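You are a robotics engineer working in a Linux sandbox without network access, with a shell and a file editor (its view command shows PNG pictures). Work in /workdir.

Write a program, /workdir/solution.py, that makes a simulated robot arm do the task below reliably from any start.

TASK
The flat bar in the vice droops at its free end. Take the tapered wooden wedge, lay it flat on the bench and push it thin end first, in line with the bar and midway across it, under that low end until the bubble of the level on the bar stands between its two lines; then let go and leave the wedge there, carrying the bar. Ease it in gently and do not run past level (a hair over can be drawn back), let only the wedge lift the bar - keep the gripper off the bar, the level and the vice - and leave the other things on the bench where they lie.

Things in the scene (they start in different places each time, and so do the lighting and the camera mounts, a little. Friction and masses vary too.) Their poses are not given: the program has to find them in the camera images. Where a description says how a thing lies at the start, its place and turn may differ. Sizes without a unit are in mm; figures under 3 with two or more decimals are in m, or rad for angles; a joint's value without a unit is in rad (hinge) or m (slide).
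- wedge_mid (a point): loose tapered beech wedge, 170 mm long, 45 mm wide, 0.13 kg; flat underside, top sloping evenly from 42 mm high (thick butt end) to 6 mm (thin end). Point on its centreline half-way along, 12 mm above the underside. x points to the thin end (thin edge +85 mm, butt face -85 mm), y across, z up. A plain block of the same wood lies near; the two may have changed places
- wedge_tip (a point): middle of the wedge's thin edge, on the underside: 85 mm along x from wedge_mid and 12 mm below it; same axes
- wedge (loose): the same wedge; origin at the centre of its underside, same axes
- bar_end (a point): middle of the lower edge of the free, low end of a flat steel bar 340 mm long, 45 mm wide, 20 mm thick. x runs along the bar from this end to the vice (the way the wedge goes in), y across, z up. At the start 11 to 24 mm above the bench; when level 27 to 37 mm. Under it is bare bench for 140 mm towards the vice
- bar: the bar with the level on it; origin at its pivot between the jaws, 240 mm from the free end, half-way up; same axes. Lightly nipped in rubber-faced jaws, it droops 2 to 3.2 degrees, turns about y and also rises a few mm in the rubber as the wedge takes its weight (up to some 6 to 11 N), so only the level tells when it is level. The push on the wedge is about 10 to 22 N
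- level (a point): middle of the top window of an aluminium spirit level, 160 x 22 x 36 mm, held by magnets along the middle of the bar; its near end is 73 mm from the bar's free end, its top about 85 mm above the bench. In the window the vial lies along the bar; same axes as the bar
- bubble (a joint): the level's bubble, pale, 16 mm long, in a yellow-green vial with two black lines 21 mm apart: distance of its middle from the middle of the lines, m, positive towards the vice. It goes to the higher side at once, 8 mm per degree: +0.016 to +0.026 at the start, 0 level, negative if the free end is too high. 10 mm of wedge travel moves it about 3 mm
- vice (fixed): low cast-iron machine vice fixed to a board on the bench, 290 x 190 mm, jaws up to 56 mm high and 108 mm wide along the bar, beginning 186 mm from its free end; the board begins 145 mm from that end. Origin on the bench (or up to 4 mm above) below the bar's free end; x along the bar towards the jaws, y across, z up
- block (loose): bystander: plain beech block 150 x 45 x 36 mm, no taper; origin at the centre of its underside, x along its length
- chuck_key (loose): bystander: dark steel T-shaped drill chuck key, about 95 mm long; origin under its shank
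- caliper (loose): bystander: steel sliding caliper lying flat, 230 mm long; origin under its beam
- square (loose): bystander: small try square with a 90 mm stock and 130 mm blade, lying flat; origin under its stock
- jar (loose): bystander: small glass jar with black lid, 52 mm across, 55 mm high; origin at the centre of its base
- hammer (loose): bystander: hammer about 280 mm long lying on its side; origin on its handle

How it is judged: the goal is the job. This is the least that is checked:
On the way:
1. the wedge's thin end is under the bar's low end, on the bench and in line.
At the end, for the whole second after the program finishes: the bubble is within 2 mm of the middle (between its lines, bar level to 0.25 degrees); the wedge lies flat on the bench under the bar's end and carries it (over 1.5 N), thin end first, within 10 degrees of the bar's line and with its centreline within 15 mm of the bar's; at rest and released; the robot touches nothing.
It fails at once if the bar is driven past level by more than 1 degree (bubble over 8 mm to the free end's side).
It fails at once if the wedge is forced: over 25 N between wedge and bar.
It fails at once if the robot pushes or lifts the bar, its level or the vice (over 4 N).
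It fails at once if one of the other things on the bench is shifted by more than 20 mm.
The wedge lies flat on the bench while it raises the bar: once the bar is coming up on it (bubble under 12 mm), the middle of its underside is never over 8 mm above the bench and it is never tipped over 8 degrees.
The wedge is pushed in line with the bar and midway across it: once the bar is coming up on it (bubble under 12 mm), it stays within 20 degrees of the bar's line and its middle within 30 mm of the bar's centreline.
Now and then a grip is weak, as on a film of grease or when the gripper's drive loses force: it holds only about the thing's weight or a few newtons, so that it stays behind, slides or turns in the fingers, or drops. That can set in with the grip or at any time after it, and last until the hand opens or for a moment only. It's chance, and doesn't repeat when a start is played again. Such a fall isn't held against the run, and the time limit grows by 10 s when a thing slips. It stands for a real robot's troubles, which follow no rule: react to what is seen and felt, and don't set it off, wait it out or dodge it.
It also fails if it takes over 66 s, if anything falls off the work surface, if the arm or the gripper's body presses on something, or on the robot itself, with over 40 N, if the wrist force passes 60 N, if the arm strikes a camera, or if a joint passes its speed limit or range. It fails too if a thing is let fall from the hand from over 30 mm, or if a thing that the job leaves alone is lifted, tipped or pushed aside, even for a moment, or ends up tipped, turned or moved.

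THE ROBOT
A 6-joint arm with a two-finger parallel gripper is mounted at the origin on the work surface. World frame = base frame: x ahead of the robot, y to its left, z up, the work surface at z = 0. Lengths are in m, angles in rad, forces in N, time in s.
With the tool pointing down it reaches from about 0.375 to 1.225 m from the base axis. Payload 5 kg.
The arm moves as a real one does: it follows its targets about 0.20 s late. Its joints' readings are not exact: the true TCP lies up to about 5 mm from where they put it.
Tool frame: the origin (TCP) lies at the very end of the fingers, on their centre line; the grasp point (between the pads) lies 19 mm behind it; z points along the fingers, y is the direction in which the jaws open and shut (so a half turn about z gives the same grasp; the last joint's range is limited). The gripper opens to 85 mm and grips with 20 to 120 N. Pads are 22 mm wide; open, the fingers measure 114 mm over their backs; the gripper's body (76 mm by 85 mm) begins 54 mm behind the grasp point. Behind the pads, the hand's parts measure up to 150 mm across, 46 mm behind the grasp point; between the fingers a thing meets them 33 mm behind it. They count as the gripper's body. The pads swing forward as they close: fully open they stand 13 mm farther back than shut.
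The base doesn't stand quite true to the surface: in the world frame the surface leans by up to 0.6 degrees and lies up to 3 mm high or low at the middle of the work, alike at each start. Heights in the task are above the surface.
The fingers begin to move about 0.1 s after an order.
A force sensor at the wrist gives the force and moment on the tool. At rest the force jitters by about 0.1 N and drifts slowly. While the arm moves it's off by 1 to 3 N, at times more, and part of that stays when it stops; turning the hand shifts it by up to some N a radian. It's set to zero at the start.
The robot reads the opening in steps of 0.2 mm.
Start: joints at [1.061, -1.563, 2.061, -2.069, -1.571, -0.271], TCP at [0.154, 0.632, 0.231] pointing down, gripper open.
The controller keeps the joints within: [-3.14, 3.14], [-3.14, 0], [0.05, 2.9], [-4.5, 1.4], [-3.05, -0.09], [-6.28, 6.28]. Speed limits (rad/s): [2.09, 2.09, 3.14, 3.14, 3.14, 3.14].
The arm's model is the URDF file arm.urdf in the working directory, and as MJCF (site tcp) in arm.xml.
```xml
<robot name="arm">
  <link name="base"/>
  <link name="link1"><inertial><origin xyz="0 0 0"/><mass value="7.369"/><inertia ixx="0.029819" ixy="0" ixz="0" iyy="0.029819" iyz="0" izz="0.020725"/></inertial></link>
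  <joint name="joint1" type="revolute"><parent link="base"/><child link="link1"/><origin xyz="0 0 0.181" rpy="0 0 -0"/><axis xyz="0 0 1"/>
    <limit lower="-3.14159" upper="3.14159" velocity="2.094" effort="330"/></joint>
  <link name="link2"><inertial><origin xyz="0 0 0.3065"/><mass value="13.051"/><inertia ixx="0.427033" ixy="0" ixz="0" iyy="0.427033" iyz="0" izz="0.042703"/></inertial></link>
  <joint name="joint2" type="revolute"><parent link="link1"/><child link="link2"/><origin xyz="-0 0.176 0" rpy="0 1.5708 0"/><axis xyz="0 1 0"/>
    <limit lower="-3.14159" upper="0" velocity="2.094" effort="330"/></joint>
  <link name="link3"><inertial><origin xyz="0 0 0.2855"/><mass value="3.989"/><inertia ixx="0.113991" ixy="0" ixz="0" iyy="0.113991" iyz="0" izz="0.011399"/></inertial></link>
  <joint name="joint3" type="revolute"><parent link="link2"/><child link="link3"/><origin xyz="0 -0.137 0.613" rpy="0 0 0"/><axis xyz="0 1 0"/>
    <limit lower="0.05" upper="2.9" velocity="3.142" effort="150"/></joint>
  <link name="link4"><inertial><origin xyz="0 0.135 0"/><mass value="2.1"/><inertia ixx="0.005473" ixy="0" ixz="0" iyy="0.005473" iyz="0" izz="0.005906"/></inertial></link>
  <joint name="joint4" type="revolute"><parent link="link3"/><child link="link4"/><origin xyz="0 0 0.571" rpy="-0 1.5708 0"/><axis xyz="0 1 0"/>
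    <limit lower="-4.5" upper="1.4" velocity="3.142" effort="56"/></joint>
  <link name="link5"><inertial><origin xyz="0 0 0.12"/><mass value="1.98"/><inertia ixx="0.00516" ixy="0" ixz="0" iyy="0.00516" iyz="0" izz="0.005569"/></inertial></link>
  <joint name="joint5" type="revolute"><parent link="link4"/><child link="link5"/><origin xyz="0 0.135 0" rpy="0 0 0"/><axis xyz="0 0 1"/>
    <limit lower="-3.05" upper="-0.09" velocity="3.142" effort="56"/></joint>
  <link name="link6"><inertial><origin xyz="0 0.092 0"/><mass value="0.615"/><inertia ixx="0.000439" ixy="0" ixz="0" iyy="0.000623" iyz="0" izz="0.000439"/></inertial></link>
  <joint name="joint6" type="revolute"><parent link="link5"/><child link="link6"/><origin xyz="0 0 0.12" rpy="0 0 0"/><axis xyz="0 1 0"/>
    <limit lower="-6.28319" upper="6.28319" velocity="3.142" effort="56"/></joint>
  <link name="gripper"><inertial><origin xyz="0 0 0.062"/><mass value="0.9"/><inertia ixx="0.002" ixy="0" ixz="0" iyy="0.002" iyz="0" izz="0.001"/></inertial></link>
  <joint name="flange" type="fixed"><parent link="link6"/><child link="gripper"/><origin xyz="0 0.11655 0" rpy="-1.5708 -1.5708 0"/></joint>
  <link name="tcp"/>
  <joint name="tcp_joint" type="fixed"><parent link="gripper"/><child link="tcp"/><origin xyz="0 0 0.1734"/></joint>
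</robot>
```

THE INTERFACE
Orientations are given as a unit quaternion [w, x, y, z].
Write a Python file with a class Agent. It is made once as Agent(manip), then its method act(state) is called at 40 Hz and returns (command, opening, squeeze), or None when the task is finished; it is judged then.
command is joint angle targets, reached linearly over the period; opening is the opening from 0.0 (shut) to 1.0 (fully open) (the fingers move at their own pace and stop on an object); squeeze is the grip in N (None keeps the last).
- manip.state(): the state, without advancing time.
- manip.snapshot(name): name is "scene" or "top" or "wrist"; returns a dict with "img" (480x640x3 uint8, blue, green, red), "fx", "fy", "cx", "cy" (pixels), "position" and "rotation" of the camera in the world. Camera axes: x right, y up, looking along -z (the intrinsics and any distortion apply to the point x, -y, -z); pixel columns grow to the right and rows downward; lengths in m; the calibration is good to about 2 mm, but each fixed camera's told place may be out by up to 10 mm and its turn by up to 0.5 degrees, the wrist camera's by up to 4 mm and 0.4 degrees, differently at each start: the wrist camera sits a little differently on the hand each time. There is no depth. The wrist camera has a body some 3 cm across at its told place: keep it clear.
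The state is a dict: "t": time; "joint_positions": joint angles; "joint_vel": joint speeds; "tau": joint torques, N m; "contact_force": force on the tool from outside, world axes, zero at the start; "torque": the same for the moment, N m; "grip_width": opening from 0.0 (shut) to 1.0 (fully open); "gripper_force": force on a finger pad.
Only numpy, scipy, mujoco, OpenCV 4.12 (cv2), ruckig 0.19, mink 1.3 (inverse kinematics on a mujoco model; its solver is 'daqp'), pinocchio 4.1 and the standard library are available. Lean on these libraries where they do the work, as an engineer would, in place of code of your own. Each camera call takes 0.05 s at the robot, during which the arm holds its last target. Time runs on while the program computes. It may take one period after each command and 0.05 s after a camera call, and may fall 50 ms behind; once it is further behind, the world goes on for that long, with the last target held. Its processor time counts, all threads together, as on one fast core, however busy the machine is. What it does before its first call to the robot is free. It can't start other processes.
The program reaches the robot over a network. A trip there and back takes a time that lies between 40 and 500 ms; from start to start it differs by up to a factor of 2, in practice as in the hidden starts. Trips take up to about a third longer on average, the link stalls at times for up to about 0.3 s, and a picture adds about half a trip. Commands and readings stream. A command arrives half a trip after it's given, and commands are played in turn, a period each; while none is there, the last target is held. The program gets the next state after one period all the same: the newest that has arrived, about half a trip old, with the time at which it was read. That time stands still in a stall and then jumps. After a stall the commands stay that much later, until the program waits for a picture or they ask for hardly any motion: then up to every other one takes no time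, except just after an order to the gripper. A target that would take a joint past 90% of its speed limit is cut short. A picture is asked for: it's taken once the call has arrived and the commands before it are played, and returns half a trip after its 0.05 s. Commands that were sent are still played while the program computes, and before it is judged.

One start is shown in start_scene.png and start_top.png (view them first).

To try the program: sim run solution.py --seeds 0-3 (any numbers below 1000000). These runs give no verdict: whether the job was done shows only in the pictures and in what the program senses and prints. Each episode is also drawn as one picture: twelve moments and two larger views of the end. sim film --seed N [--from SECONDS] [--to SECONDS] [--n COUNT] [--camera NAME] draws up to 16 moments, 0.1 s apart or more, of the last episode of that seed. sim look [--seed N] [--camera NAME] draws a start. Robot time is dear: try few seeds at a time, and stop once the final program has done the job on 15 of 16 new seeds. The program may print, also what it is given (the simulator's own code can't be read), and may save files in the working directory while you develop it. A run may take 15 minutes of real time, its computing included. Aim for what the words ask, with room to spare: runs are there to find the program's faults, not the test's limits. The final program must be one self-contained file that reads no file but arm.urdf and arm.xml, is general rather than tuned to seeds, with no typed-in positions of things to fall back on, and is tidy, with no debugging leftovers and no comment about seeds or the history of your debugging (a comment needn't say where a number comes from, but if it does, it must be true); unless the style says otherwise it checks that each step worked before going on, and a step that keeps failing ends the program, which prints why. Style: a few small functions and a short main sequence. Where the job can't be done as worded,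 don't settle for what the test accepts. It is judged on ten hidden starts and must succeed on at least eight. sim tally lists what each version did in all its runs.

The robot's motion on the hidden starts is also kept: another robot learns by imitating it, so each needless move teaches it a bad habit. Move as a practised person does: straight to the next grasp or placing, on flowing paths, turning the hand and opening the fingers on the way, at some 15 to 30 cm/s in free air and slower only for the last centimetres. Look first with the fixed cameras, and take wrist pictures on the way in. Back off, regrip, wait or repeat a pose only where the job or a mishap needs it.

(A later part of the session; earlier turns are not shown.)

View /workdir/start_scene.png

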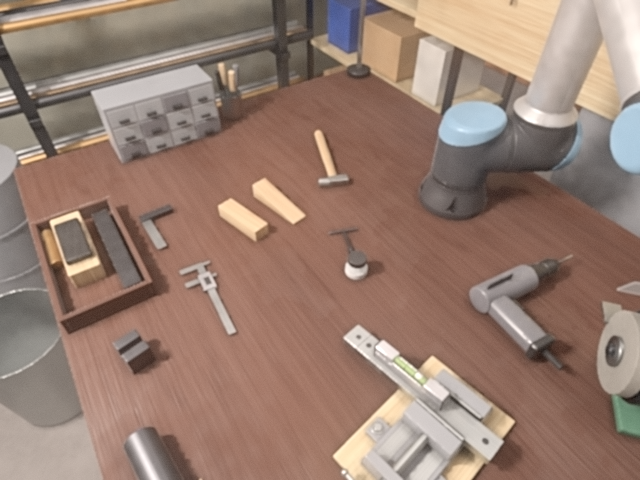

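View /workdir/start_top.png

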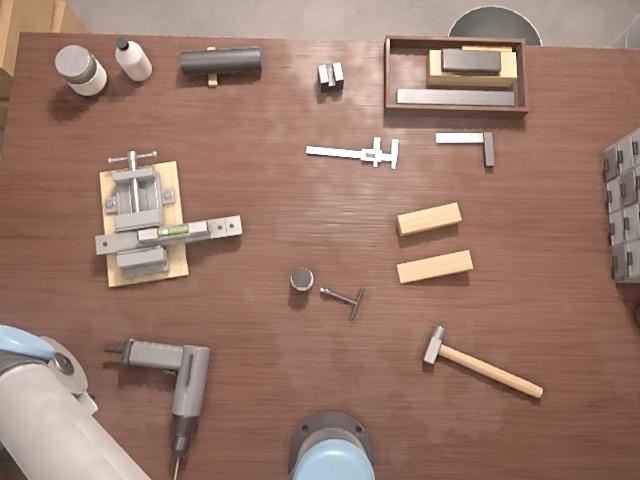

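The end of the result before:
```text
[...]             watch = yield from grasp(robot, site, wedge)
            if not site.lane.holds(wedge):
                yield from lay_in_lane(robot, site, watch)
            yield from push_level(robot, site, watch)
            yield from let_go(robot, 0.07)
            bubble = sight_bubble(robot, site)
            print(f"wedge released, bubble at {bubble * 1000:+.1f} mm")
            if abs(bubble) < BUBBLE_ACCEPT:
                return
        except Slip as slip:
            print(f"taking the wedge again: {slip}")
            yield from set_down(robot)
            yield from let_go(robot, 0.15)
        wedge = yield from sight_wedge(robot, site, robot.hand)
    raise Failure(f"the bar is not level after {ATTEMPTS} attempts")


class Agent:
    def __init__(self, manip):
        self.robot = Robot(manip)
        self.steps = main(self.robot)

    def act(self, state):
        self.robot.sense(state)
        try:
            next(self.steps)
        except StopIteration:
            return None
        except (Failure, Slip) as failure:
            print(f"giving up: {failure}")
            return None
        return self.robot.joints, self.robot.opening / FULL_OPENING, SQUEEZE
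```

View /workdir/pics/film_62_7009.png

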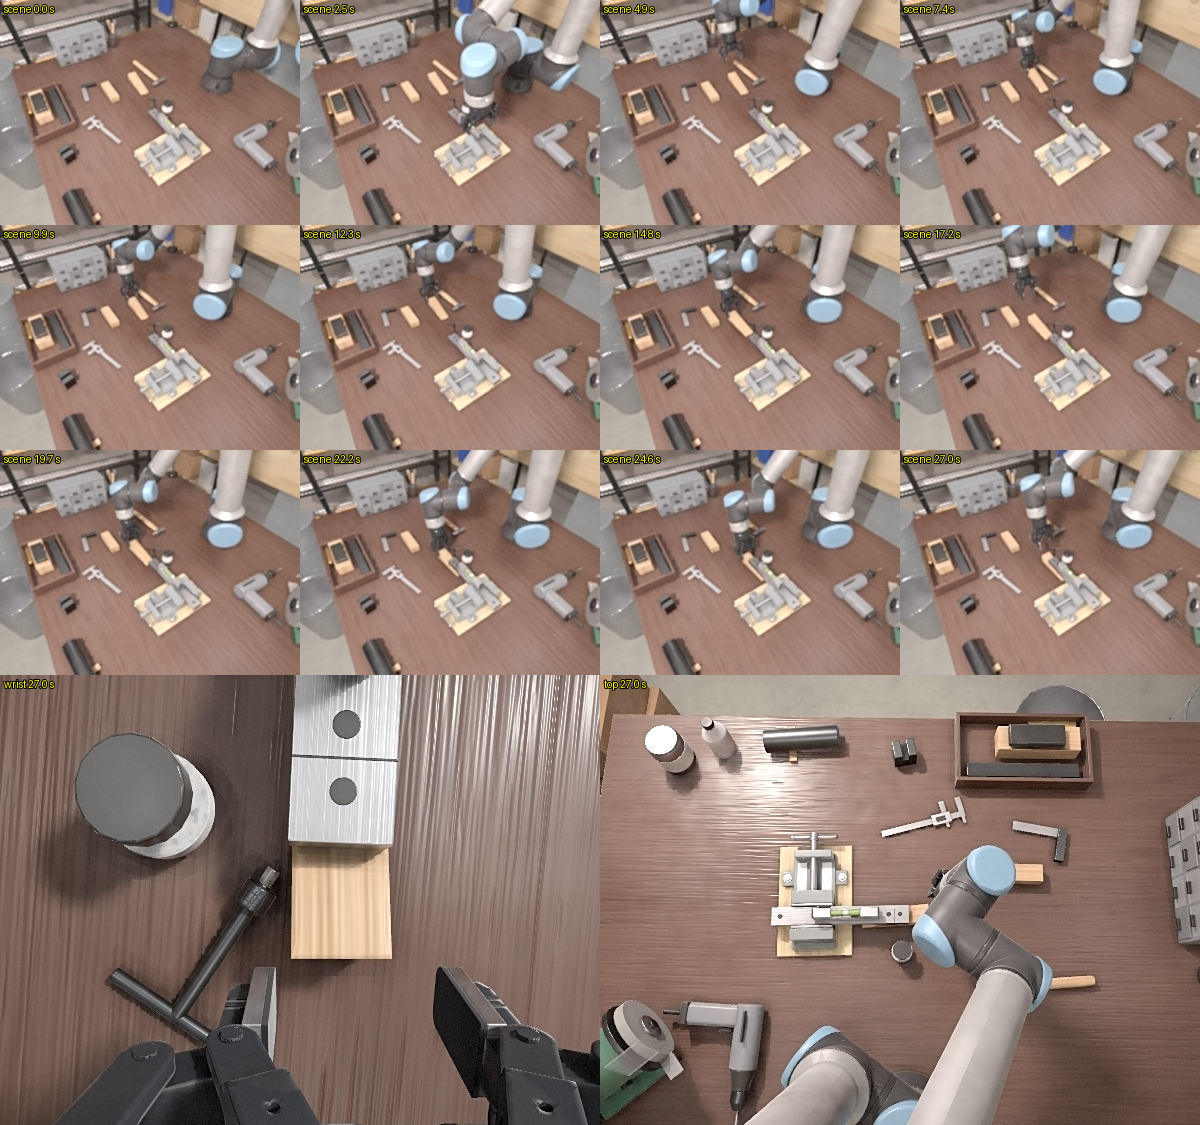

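```bash
cd /workdir && sed -n 328,400p solution.py; sim film --seed 7009 --from 7 --to 17 --n 16 --camera wrist; ls -t /tmp/bash_jobs.*/ | head -5; grep -l "7009" /tmp/bash_jobs.*/*/stdout | head
```

```text
    return (np.hypot(along.clip(0), aside.clip(0)) + np.maximum(along, aside).clip(max=0)).min(initial=1.0)


class Lane:
    """The wedge's way in: the bar's own line unless something lies there.

    Both shares run from -1 to 1. `shift` moves the whole lane a little to one side;
    `slant` starts the wedge at an angle, which is taken out as it goes in.
    """

    def __init__(self, bar, shift, slant):
        self.line = shifted(bar, y=0.007 * shift, turn=-np.radians(7) * shift)
        self.slant = -np.radians(24) * slant
        self.start = LAY_DOWN_AT - WEDGE_WIDTH / 2 * abs(np.tan(self.slant + self.line[3] - bar[3]))

    def pose(self, depth):
        share = np.interp(depth, [LAY_DOWN_AT, STRAIGHT_FROM], [1, 0])
        return shifted(shifted(self.line, turn=share * self.slant), x=depth)

    def depth(self, pose):
        return -np.linalg.norm(pose[:2] - self.line[:2])

    def holds(self, wedge):
        """Whether the wedge can be slid on from where it lies."""
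        depth = self.depth(wedge)
        return depth > self.start - 0.01 and np.linalg.norm(wedge[:2] - self.pose(depth)[:2]) < 0.02

    def room(self, clutter):
        """The least gap on the way in. The fingers pass over the low tools, and widen at the jar's height."""
        points = np.array([local(clutter, self.pose(depth)) for depth in np.linspace(self.start, -0.025, 17)])
        tall = clutter[:, 2] > 0.03
        fingers = WEDGE_WIDTH / 2 + FINGER_THICKNESS + 0.005 * (clutter[tall, 2] > 0.05)
        return min(gap(points, 0, WEDGE_LENGTH, WEDGE_WIDTH / 2), gap(points[:, tall], -0.012, 0.024, fingers))


def choose_lane(bar, clutter):
    """The lane nearest the bar's line that leaves enough room, or else the roomiest."""
    x, y, _ = local(clutter, bar).T
    near = clutter[(x > -0.25) & (abs(y) < 0.17)]
    best, most = None, -0.003
    for shift, slant in sorted(product(np.linspace(-1, 1, 9), np.linspace(-1, 1, 17)),
                               key=lambda shares: abs(shares[0]) + 0.7 * abs(shares[1])):
        lane = Lane(bar, shift, slant)
        room = lane.room(near)
        if room > 0.007:
            return lane
        if room > most:
            best, most = lane, room
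    if best is None:
        raise Failure("something that must stay where it lies is in the wedge's way, close to the bar's end")
    return best


def tallest_between(start, end, clutter):
    """Height of the tallest thing that the wedge or the fingers pass over on a straight carry."""
    tallest = 0.0
    for pose in np.linspace(start, start + difference(start, end), 30):
        x, y, _ = local(clutter, pose).T
        under = (x > -0.02) & (x < WEDGE_LENGTH + 0.012) & (abs(y) < np.where(x < 0.04, 0.05, 0.035))
        tallest = max(tallest, clutter[under, 2].max(initial=0))
    return tallest


def opening_for(wedge, clutter):
    """As wide as is useful, but narrower when something lies beside the wedge's butt."""
    x, y, _ = local(clutter, wedge).T
    nearest = abs(y[(x > -0.025) & (x < 0.045)]).min(initial=1.0)
    return np.clip(2 * (nearest - FINGER_THICKNESS - 0.005), 0.055, 0.068)


def ramp(length, speed):
    """The share of a jerk-limited move that is done at the end of each period."""
    goal, path = ruckig.InputParameter(1), ruckig.Trajectory(1)
picture: /workdir/pics/part_0_7009.png
79a36b903043
/tmp/bash_jobs.1000/79a36b903043/stdout
```

View /workdir/pics/part_0_7009.png

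```bash
cd /workdir && sed -n 285,328p solution.py; cat dev_tail.py; sim --help; sim run --help; ls -t | head -20
```

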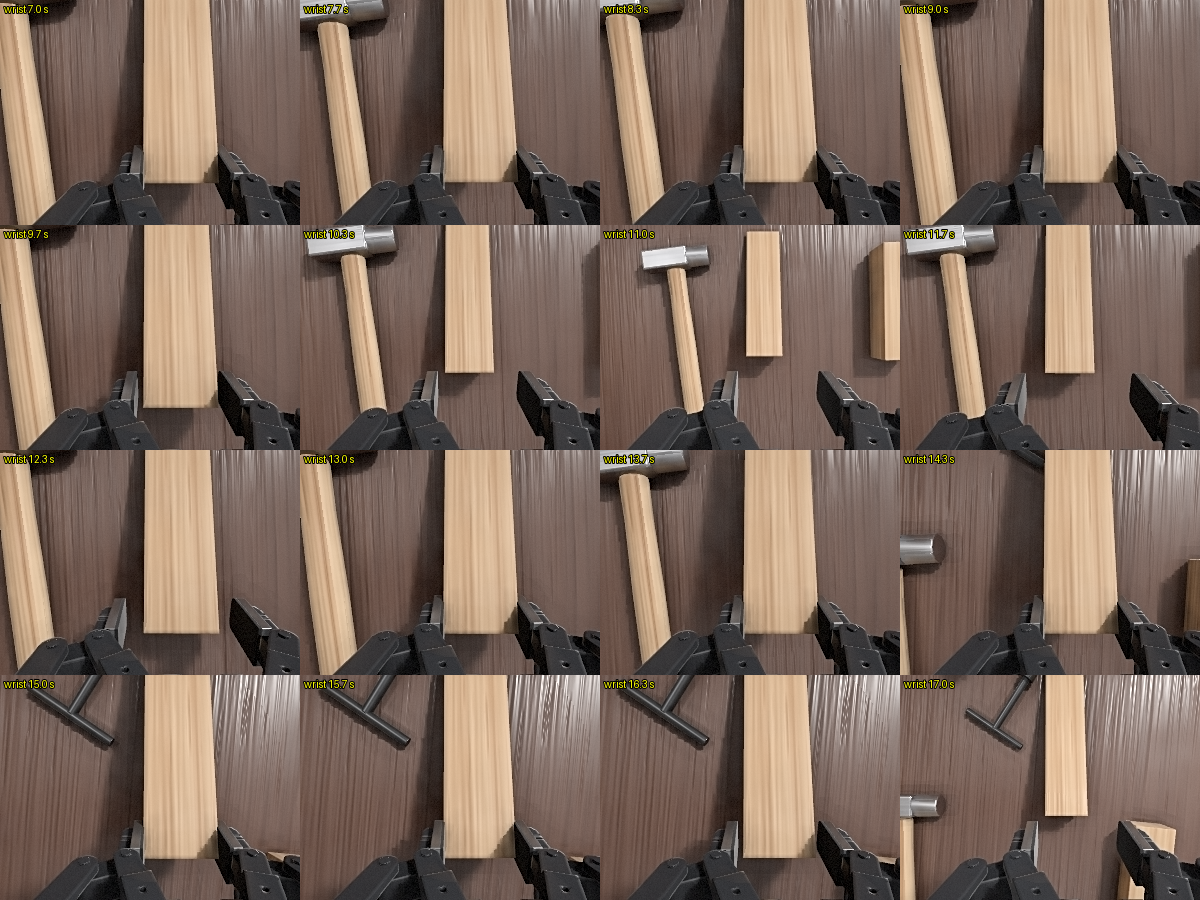

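```text
        return base + vial * (1 - dip * np.exp(-0.5 * ((along - dip_at) / spread) ** 2)) - colour

    inner = abs(along) < 25
    best = least_squares(misfit, [along[inner][colour[inner].argmin()], 0, 35, 4.5, 6, 0.7, 0, 1, 1], max_nfev=40)
    dip_at, middle, half, _, _, dip = best.x[:6]
    if not (29 < half < 41 and abs(dip_at - middle) < 30 and dip > 0.3 and best.fun.std() < 0.1):
        return None
    near_dip = abs(along - dip_at) < 10
    spot = (pale[near_dip] - (pale[near_dip].max() + np.percentile(pale[inner], 30)) / 2).clip(1e-6)
    return ((dip_at + np.average(along[near_dip], weights=spot)) / 2 - middle) / 1000


class GripWatch:
    """Two lines of wrist-camera pixels, across the held wedge and over its butt, that show it slipping."""

    STEP = 0.00025

    def __init__(self, wrist, hand):
        self.across = wrist.project(place(grid([0.09], np.arange(-0.03, 0.03, self.STEP), 0.023)[:, 0], hand))
        self.along = wrist.project(place(grid(np.arange(-0.014, 0.014, self.STEP), [0.0], 0.042)[0], hand))
        self.least_hue = 0.6 * np.median(sample(wrist.hue(), self.along[-30:]))
        self.width, self.butt = self.measure(wrist)

    def measure(self, wrist):
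        """The lengths of wood on the two lines. Glare may streak the top, and the butt is often in shadow."""
        across = sample(morph(wrist.wood(), cv2.MORPH_CLOSE, 17), self.across)
        along = sample(cv2.blur(wrist.hue(), (15, 1)), self.along) > self.least_hue
        return across.sum() * self.STEP, along.sum() * self.STEP

    def check(self, wrist, in_air):
        width, butt = self.measure(wrist)
        if abs(butt - self.butt) > 0.003:
            raise Slip("the wedge slid in the fingers")
        if in_air and width < self.width - 0.0015:
            raise Slip("the wedge sagged in the fingers")


# ---------------------------------------------------------------- planning

def gap(points, back, front, half_width):
    """Least distance of points from a rectangle along the x axis; negative if one lies inside it."""
    along = np.maximum(back - points[..., 0], points[..., 0] - front)
    aside = abs(points[..., 1]) - half_width
    return (np.hypot(along.clip(0), aside.clip(0)) + np.maximum(along, aside).clip(max=0)).min(initial=1.0)


# ---- development harness: records everything and ends with a close look at the vial
import pickle, time, sys, traceback
_Agent, _Site, _read, _check = Agent, Site, read_bubble, GripWatch.check
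_D = dict(log=[], pics=[], notes=[])
class Site(_Site):
    def __init__(s, *a):
        _D['site'] = s; super().__init__(*a); print('  lane turn %.1f slant %.1f room %.1f' % (np.degrees(s.lane.line[3]-s.bar_in_top_view[3]), np.degrees(s.lane.slant), 1e3*s.lane.room(s.clutter)))
    def align(s, top, hand):
        o = s.offset.copy(); super().align(top, hand); print('  align', np.round(1e3*local((s.offset-o)[:3], np.r_[0,0,0,hand[3]]),1))
def read_bubble(top, bar):
    b = _read(top, bar); r = _D['robot']
    print('  t %.1f depth %.1f bubble %.2f F %s' % (r.state['t'], 1e3*_D['site'].lane.depth(r.hand), (b if b is not None else np.nan)*1e3, np.round(local(r.force(), np.r_[0,0,0,r.hand[3]]),1)))
    return b
def _c(s, w, in_air):
    a, b = s.measure(w); _D['notes'].append((float(round((a-s.width)*1e3,1)) if in_air else None, float(round((b-s.butt)*1e3,1)))); _D['off']=(s.butt,s.width); _check(s, w, in_air)
GripWatch.check = _c
class _M:
    def __init__(s, m): s.m = m
    def state(s): return s.m.state()
    def snapshot(s, n):
        p = s.m.snapshot(n); r = _D['robot']
        _D['pics'].append((n, _D.get('tag',''), p, s.m.state(), r.hand)); return p
class Agent(_Agent):
    def __init__(s, m):
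        super().__init__(_M(m)); _D['robot'] = s.robot; s.inner = s.steps; s.steps = s.go()
    def go(s):
        r = s.robot
        try: yield from s.inner
        except (Failure, Slip) as f: print('GIVING UP', f); return
        except Exception: print(traceback.format_exc()); return
        print('  done at %.1f' % r.state['t'], _D['notes'], np.round(np.array(_D['off'])*1e3,1))
        yield from r.glide((at_height(r.hand,.13),.25),(shifted(_D['site'].lane.line,x=.11,z=.13),.3))
        yield from r.settle(.01); _D['tag']='truth'; r.look('wrist')
        a=r.joints; b=np.array(_D['log'][0][0]['joint_positions'])
        for f in ramp(.6,.5): r.joints=a+f*(b-a); yield
        yield from r.settle(.02); _D['after']=r.manip.m.snapshot('top')
    def act(s, st):
        out = super().act(st); r = s.robot
        g = s.inner; tag = []
        while g is not None: tag.append(g.gi_code.co_name); g = g.gi_yieldfrom
        _D['log'].append((st, r.hand if r.hand is not None else np.zeros(4), r.joints, '/'.join(tag[1:3])))
        if out is None:
            name = 'data/run_%d.pkl' % (time.time()*1000); print('  ', name)
            pickle.dump((_D['log'], _D['pics'], dict(vars(_D['site']),after=_D.get('after'),lane=getattr(getattr(_D['site'],'lane',None),'line',None))), open(name, 'wb'))
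        return out
usage: sim [-h] {run,look,film,tally} ...

positional arguments:
  {run,look,film,tally}

options:
  -h, --help            show this help message and exit
usage: sim run [-h] [--seeds SEEDS] [--film] program

positional arguments:
  program

options:
  -h, --help     show this help message and exit
  --seeds SEEDS
  --film
pics
solution.py
t12.py
data
dev.py
t11.py
t10.py
dev_tail.py
est2.py
est.py
vv.py
df.py
t8.py
t9.py
looks
inj3.py
inj2.py
inj1.py
inj_tail.py
t7.py
```

```bash
cd /workdir && sim film --seed 7009 --from 14.8 --to 16.4 --n 16 --camera scene; cp pics/part_0_7009.png pics/a.png 2>/dev/null; ls -t pics | head -3; sim film --seed 7009 --from 6.8 --to 9.2 --n 16 --camera wrist;  ls -t pics | head -3; cat tl.py
```

```text
picture: /workdir/pics/part_1_7009.png
a.png
part_1_7009.png
part_0_7009.png
picture: /workdir/pics/part_2_7009.png
part_2_7009.png
a.png
part_1_7009.png
import pickle,glob,sys,numpy as np,mujoco,cv2
m=mujoco.MjModel.from_xml_path('arm.xml');d=mujoco.MjData(m)
def fk(q): d.qpos[:]=q;mujoco.mj_kinematics(m,d);return d.site_xpos[0].copy()
rows=[]
for k in sys.argv[1:]:
    log,pics,site=pickle.load(open(glob.glob(f'data/run_*{k}.pkl')[0],'rb'))
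    t=np.array([l[0]['t'] for l in log]);u=np.r_[True,np.diff(t)>1e-6];t=t[u];log=[l for l,a in zip(log,u) if a]
    p=np.array([fk(l[0]['joint_positions']) for l in log]);v=np.linalg.norm(np.gradient(p,t,axis=0),axis=1)
    F=np.array([l[0]['contact_force'] for l in log]);W=1800;S=W/t[-1];im=np.full((420,W,3),255,np.uint8)
    def pl(y,sc,c,o=400): cv2.polylines(im,[np.c_[t*S,o-y*sc].astype(np.int32)],False,c,1,cv2.LINE_AA)
    pl(v,1000,(0,0,0));pl(p[:,2],1000,(255,0,0));pl(F[:,2],8,(0,0,255));pl(np.linalg.norm(F[:,:2],axis=1),8,(0,160,0));pl(np.array([l[0]['grip_width'] for l in log]),200,(200,0,200));pl(np.array([l[0]['gripper_force'] for l in log]),4,(0,160,220))
    last='';j=0
    for tt,l in zip(t,log):
        if l[3]!=last: last=l[3];j+=1;cv2.line(im,(int(tt*S),0),(int(tt*S),420),(200,200,200));cv2.putText(im,'%.1f %s'%(tt,last),(int(tt*S),15+14*(j%7)),0,.4,(0,0,0))
    rows.append(im)
cv2.imwrite('pics/t.png',np.vstack(rows))
```

View /workdir/pics/part_2_7009.png

```bash
cd /workdir && cat solution.py dev_tail.py > dev.py && sim run dev.py --seeds 7009
```

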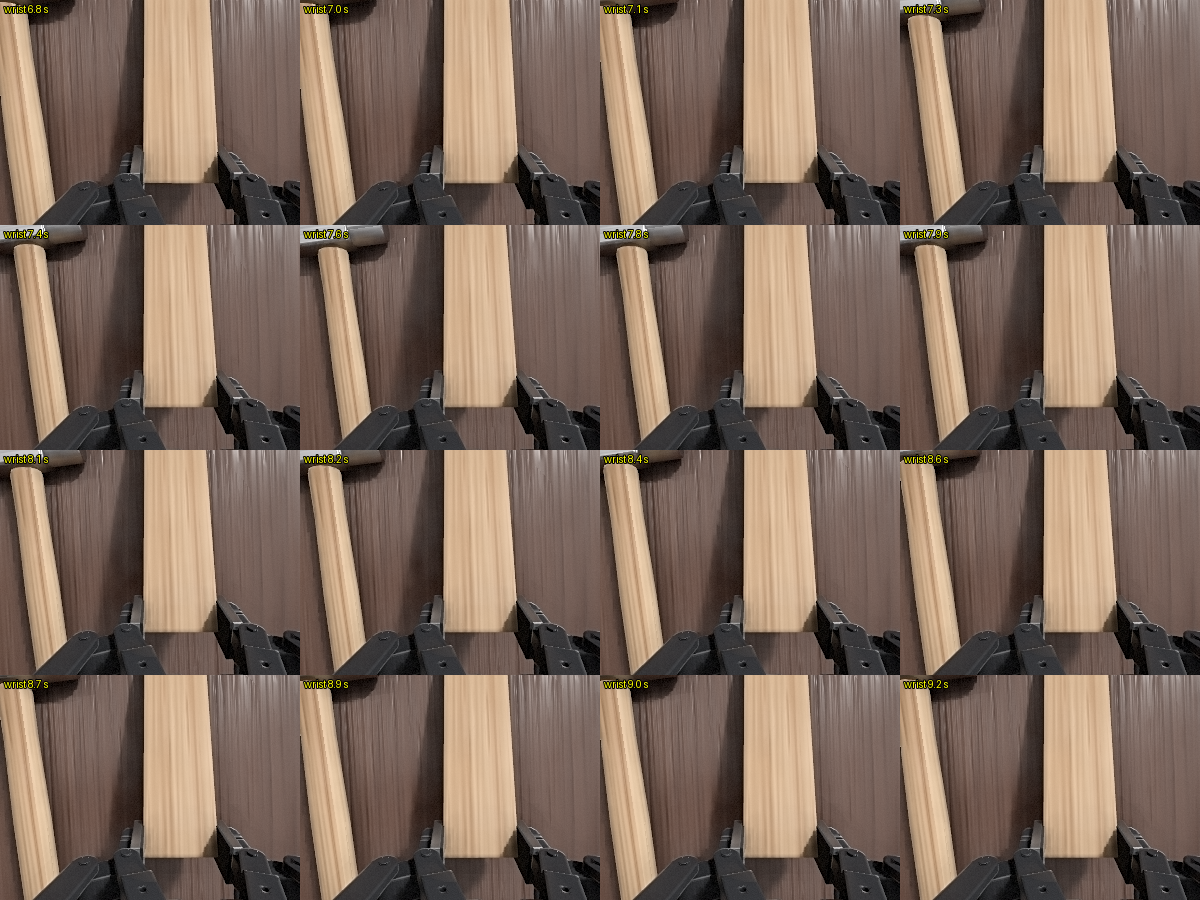

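```text
seed 7009: ran (23.02 s, 0.09 s of it while the program computed)
  peaks (forces smoothed over 0.04 s; joint_speed as a share of its limit): {'wrist_N': 17.37, 'joint_speed': 0.53}
  printed:
      lane turn 3.5 slant -0.0 room 7.4
      align [ 1.  -2.3  0. ]
      t 13.8 depth -85.0 bubble 11.97 F [-3.5 -0.2  2.8]
      t 15.4 depth -51.7 bubble 1.60 F [-6.3 -0.3  3.2]
      t 16.2 depth -47.3 bubble 0.36 F [-6.5 -0.1  3.1]
      t 17.3 depth -62.3 bubble 0.12 F [-0.2 -0.3  1.1]
    wedge released, bubble at +0.1 mm
      done at 17.3 [(0.0, -0.3), (0.0, 0.0), (None, 0.3), (None, 0.3), (None, 0.3)] [13.8 45.6]
       data/run_1799216703576.pkl
seed 7009 drawn, picture: /workdir/pics/film_63_7009.png
1 run
```

```bash
cd /workdir && cat > t13.py <<'E'
import pickle,numpy as np,mujoco,glob
m=mujoco.MjModel.from_xml_path('arm.xml');d=mujoco.MjData(m)
def fk(q): d.qpos[:]=q;mujoco.mj_kinematics(m,d);return d.site_xpos[0].copy()
log,_,_=pickle.load(open('data/run_1799216703576.pkl','rb'))
idx=[i for i,l in enumerate(log) if 'lower' in l[3]]
for l in log[idx[0]:idx[-1]+30:2]:
    print('%.3f'%l[0]['t'],l[3],'tgt %.2f act %.2f'%(l[1][2]*1e3,(fk(l[0]['joint_positions'])[2]-.018)*1e3),np.round(l[0]['contact_force'],1))
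t=np.array([l[0]['t'] for l in log]);print(np.sort(np.diff(t))[-10:].round(2))
E
python t13.py
python - <<'E'
import cv2,numpy as np
w=[];t=[]
for s in range(7000,7016):
    im=cv2.imread(f'/workdir/pics/film_62_{s}.png')
    a=cv2.resize(im[675:,:600],(400,300),interpolation=cv2.INTER_AREA);cv2.putText(a,str(s),(300,20),0,.7,(0,255,255),2);w.append(a)
cv2.imwrite('/workdir/pics/m.png',np.vstack([np.hstack(w[i:i+4]) for i in range(0,16,4)]))
E
```

View /workdir/pics/m.png

```text
9.625 lay_in_lane/lower tgt 6.50 act 10.14 [ 0.   0.1 -1.3]
9.675 lay_in_lane/lower tgt 5.68 act 9.26 [ 0.2 -0.  -1.6]
9.725 lay_in_lane/lower tgt 5.05 act 8.48 [ 0.3 -0.3 -1.2]
9.775 lay_in_lane/lower tgt 4.57 act 7.79 [-0.  -0.1 -1.2]
9.825 lay_in_lane/lower tgt 4.20 act 7.11 [ 0.2 -0.1 -1.3]
9.875 lay_in_lane/lower tgt 3.92 act 6.43 [ 0.2  0.3 -1.5]
9.925 lay_in_lane/lower tgt 3.70 act 5.80 [ 0.3  0.5 -1.5]
9.975 lay_in_lane/lower tgt 3.50 act 5.25 [ 0.6  0.4 -1.6]
10.025 lay_in_lane/lower tgt 3.30 act 4.78 [ 0.5  0.2 -1.3]
10.067 lay_in_lane/lower tgt 3.10 act 4.45 [ 0.4  0.7 -1.4]
10.125 lay_in_lane/lower tgt 2.90 act 4.07 [ 0.2  0.3 -1.3]
10.175 lay_in_lane/lower tgt 2.70 act 3.79 [ 0.5  0.4 -1.3]
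10.225 lay_in_lane/lower tgt 2.50 act 3.54 [ 0.4 -0.  -1.5]
10.275 lay_in_lane/lower tgt 2.30 act 3.31 [ 0.3  0.1 -1.4]
10.317 lay_in_lane/lower tgt 2.10 act 3.13 [-0.2  0.3 -1.7]
10.375 lay_in_lane/lower tgt 1.90 act 2.89 [ 0.1  0.3 -1.3]
10.425 lay_in_lane/lower tgt 1.70 act 2.68 [ 0.4  0.3 -1.5]
10.475 lay_in_lane/lower tgt 1.50 act 2.47 [-0.1  0.1 -1.7]
10.525 lay_in_lane/lower tgt 1.30 act 2.27 [ 0.   0.1 -1.6]
10.567 lay_in_lane/lower tgt 1.10 act 2.10 [ 0.2 -0.  -1.3]
10.625 lay_in_lane/lower tgt 0.90 act 1.87 [ 0.1  0.2 -1.4]
10.667 lay_in_lane/lower tgt 0.70 act 1.70 [ 0.   0.2 -1.2]
10.717 lay_in_lane/lower tgt 0.50 act 1.50 [-0.1  0.3 -1.6]
10.775 lay_in_lane/lower tgt 0.30 act 1.27 [ 0.1 -0.  -1.1]
10.825 lay_in_lane/lower tgt 0.10 act 1.11 [-1.6  0.9  6.4]
10.875 push_level/slide tgt 1.10 act 1.06 [-2.5  2.3 12.1]
10.925 push_level/slide tgt 1.14 act 1.01 [-3.6  3.3 18.1]
10.975 push_level/slide tgt 1.20 act 1.03 [-2.5  2.8 15.5]
11.025 push_level/slide tgt 1.25 act 1.08 [-0.   0.7  7.1]
11.067 push_level/slide tgt 1.26 act 1.12 [ 0.4 -1.2  2.4]
11.125 push_level/slide tgt 1.25 act 1.14 [-0.2 -1.   1.1]
11.175 push_level/slide tgt 1.24 act 1.16 [ 0.  -0.6  0.1]
11.225 push_level/slide tgt 1.22 act 1.17 [ 0.1 -0.2 -0.3]
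11.275 push_level/slide tgt 1.20 act 1.18 [-0.  -0.5 -1.1]
11.317 push_level/slide tgt 1.18 act 1.18 [ 0.1 -0.2 -1. ]
11.375 push_level/slide tgt 1.16 act 1.19 [ 0.   0.1 -1.4]
11.425 push_level/slide tgt 1.14 act 1.18 [ 0.2 -0.1 -1.2]
11.467 push_level/slide tgt 1.12 act 1.18 [ 0.4 -0.2 -0.5]
11.525 push_level/slide tgt 1.10 act 1.17 [ 0.2  0.1 -0.3]
[0.14 0.14 0.14 0.14 0.14 0.26 0.26 0.27 0.27 0.33]
```

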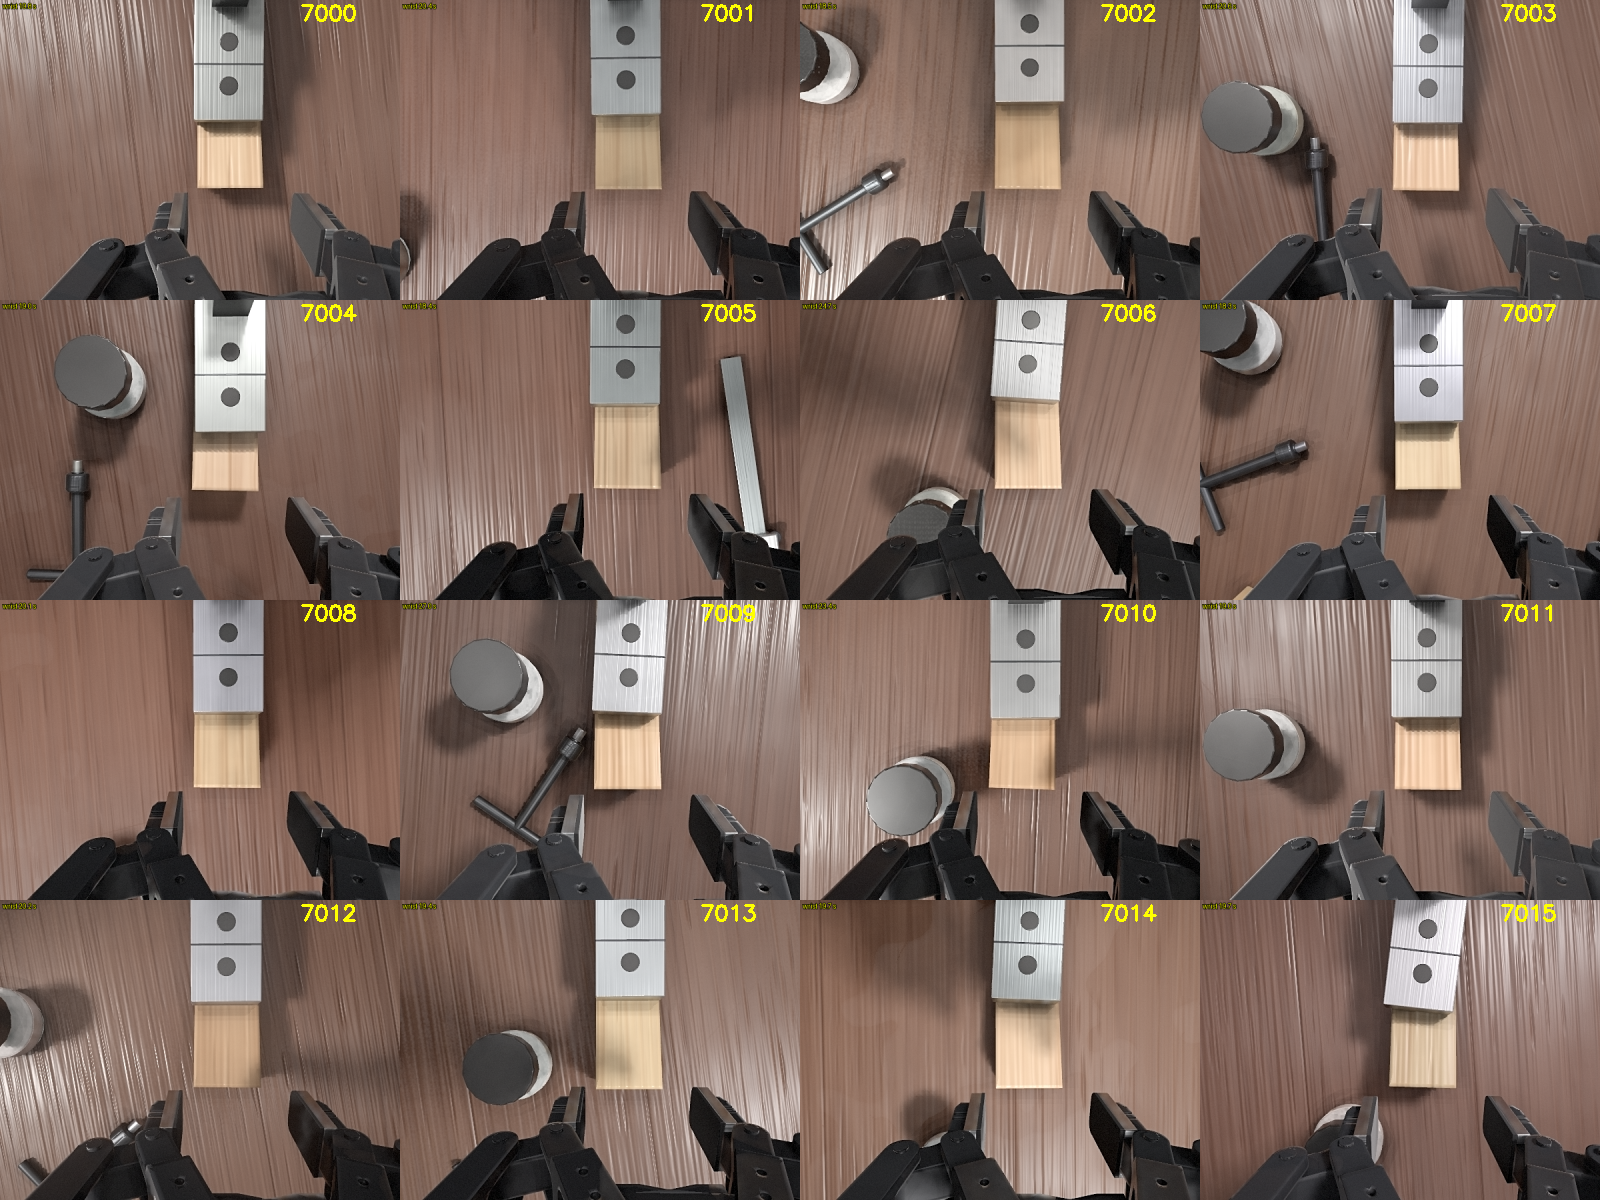

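```bash
cd /workdir && for s in 7006 7010 7014 7015; do sim film --seed $s --from 0 --n 16 --camera wrist --to 26; done; sim film --seed 7015 --from 10 --to 17 --n 16 --camera wrist
```

```text
picture: /workdir/pics/part_3_7006.png
picture: /workdir/pics/part_4_7010.png
picture: /workdir/pics/part_5_7014.png
picture: /workdir/pics/part_6_7015.png
picture: /workdir/pics/part_7_7015.png
```

View /workdir/pics/part_7_7015.png

View /workdir/pics/part_3_7006.png

View /workdir/pics/part_5_7014.png

View /workdir/pics/part_4_7010.png

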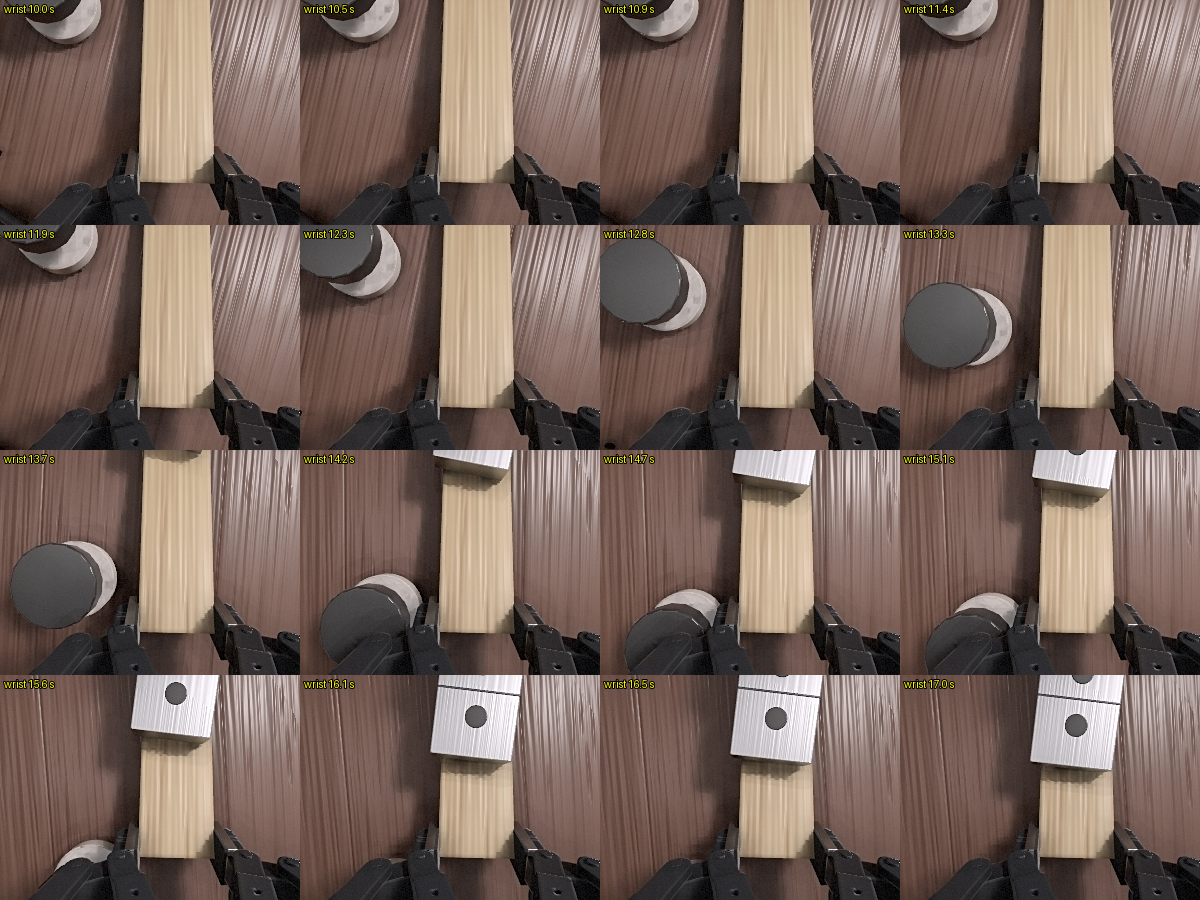

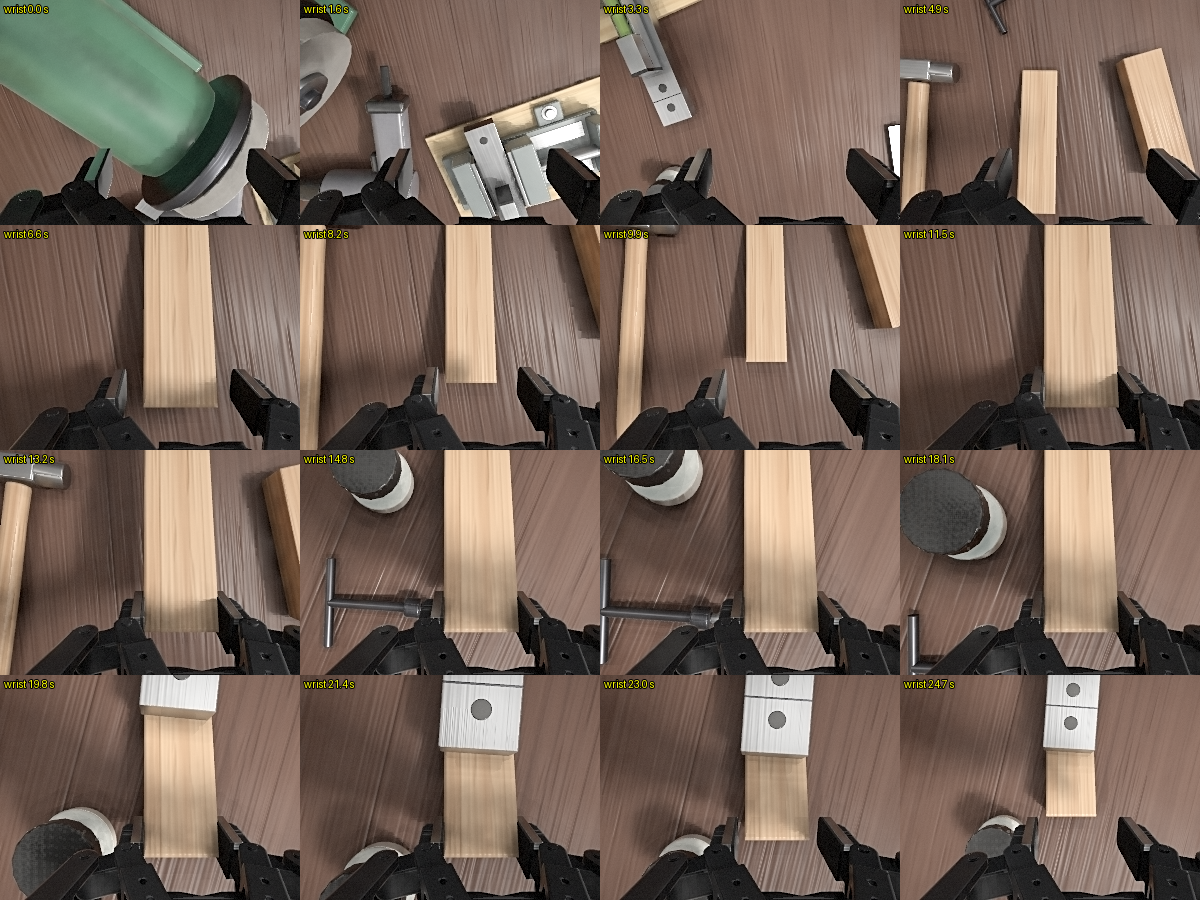

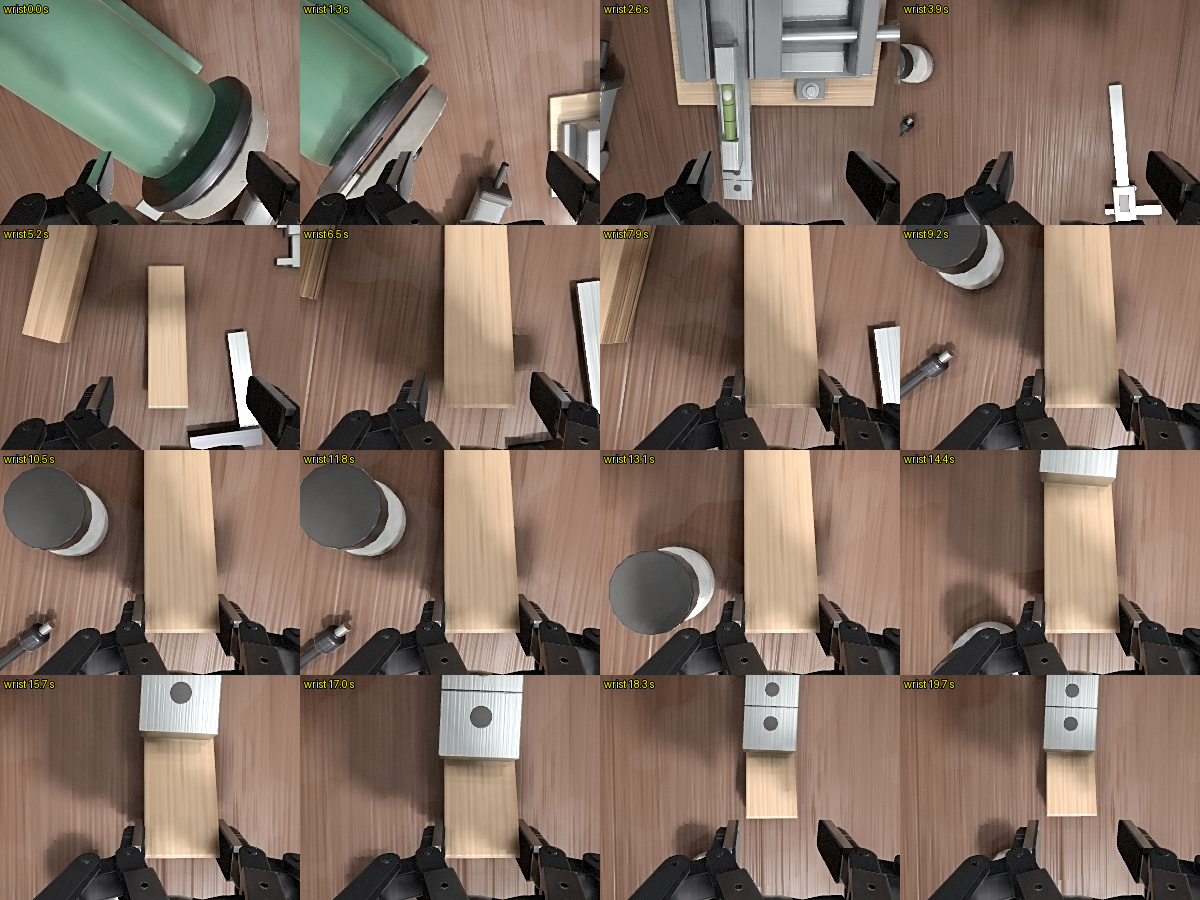

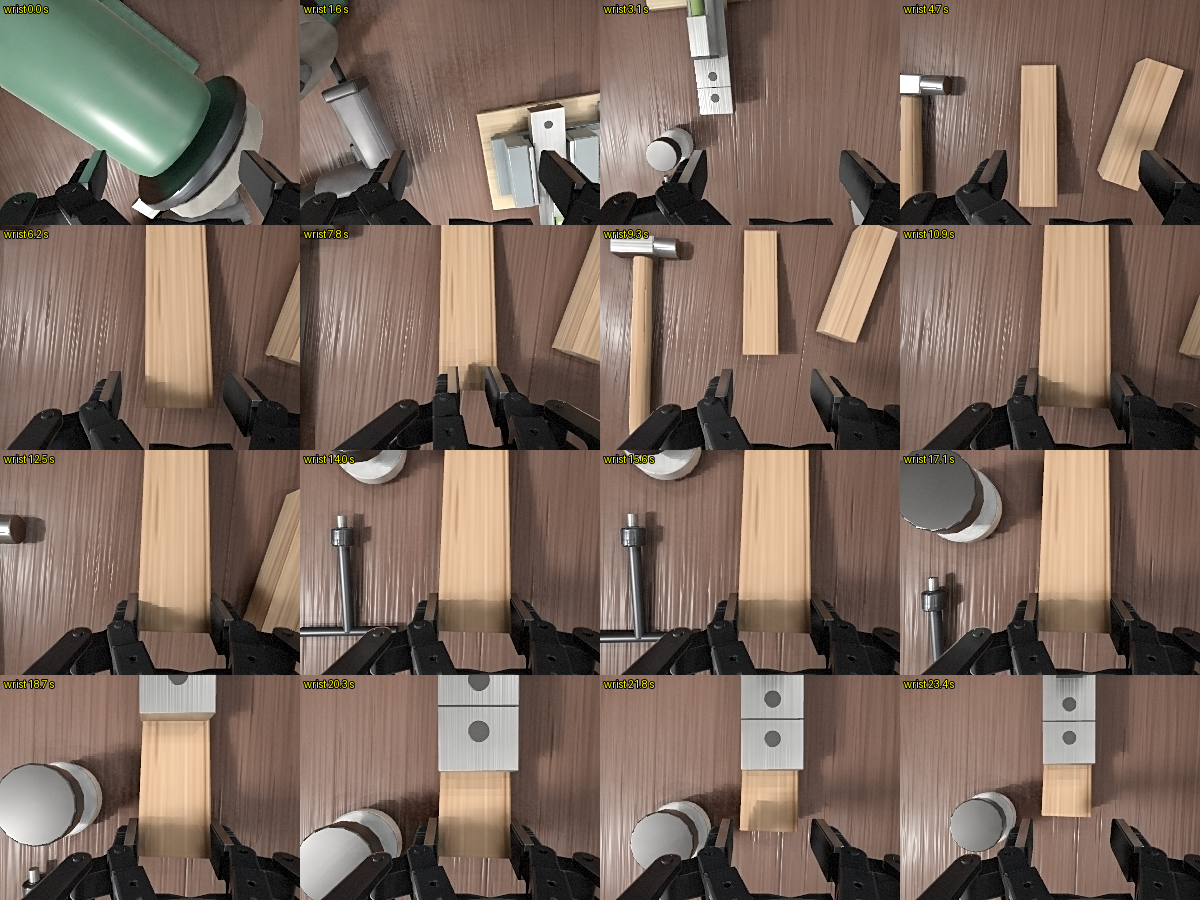

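```bash
cd /workdir && sim film --seed 7015 --from 0 --to 30 --n 2 --camera scene; python - <<'E'
import cv2,glob,os,numpy as np
f=max(glob.glob('/workdir/pics/part_*_7015.png'),key=os.path.getmtime);print(f,cv2.imread(f).shape)
E
python -m pyflakes solution.py 2>&1 | head; grep -n -i "seed\|debug\|todo" solution.py
```

```text
picture: /workdir/pics/part_8_7015.png
/workdir/pics/part_8_7015.png (450, 1200, 3)
```

```bash
cd /workdir && python - <<'E'
import cv2,subprocess,numpy as np
rows=[]
for s in (7015,7006,7010,7009):
    f=subprocess.run(f'sim film --seed {s} --from 0 --to 40 --n 2 --camera scene',shell=True,capture_output=True,text=True).stdout.split()[-1]
    im=cv2.imread(f);a,b=im[:,:600],im[:,600:]
    d=np.clip(128+3*(a.astype(int)-b),0,255).astype(np.uint8)
    rows.append(cv2.resize(np.hstack([b[90:330,120:460],d[90:330,120:460]]),None,fx=1.3,fy=1.3))
cv2.imwrite('pics/m.png',np.vstack([np.hstack(rows[:2]),np.hstack(rows[2:])]))
E
```

View /workdir/pics/m.png

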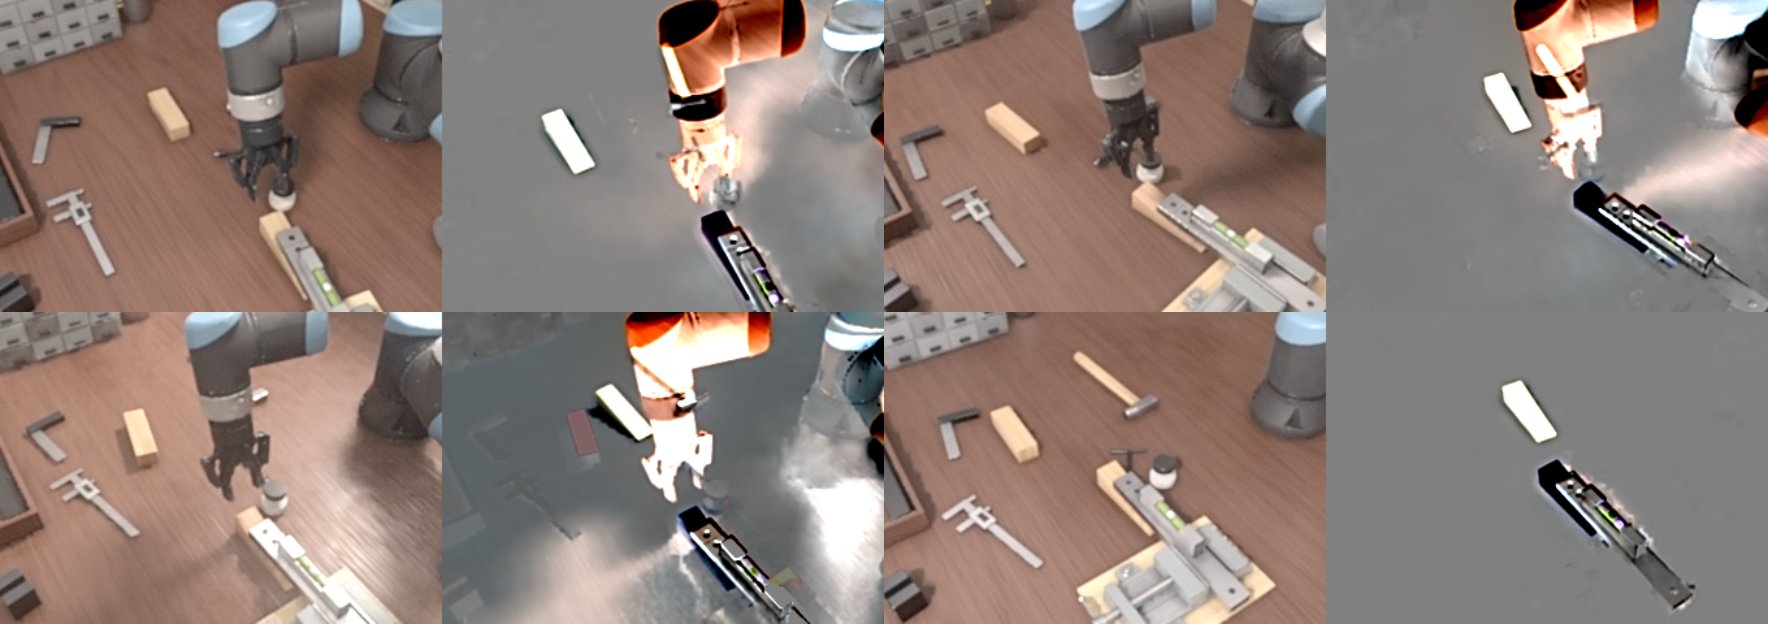

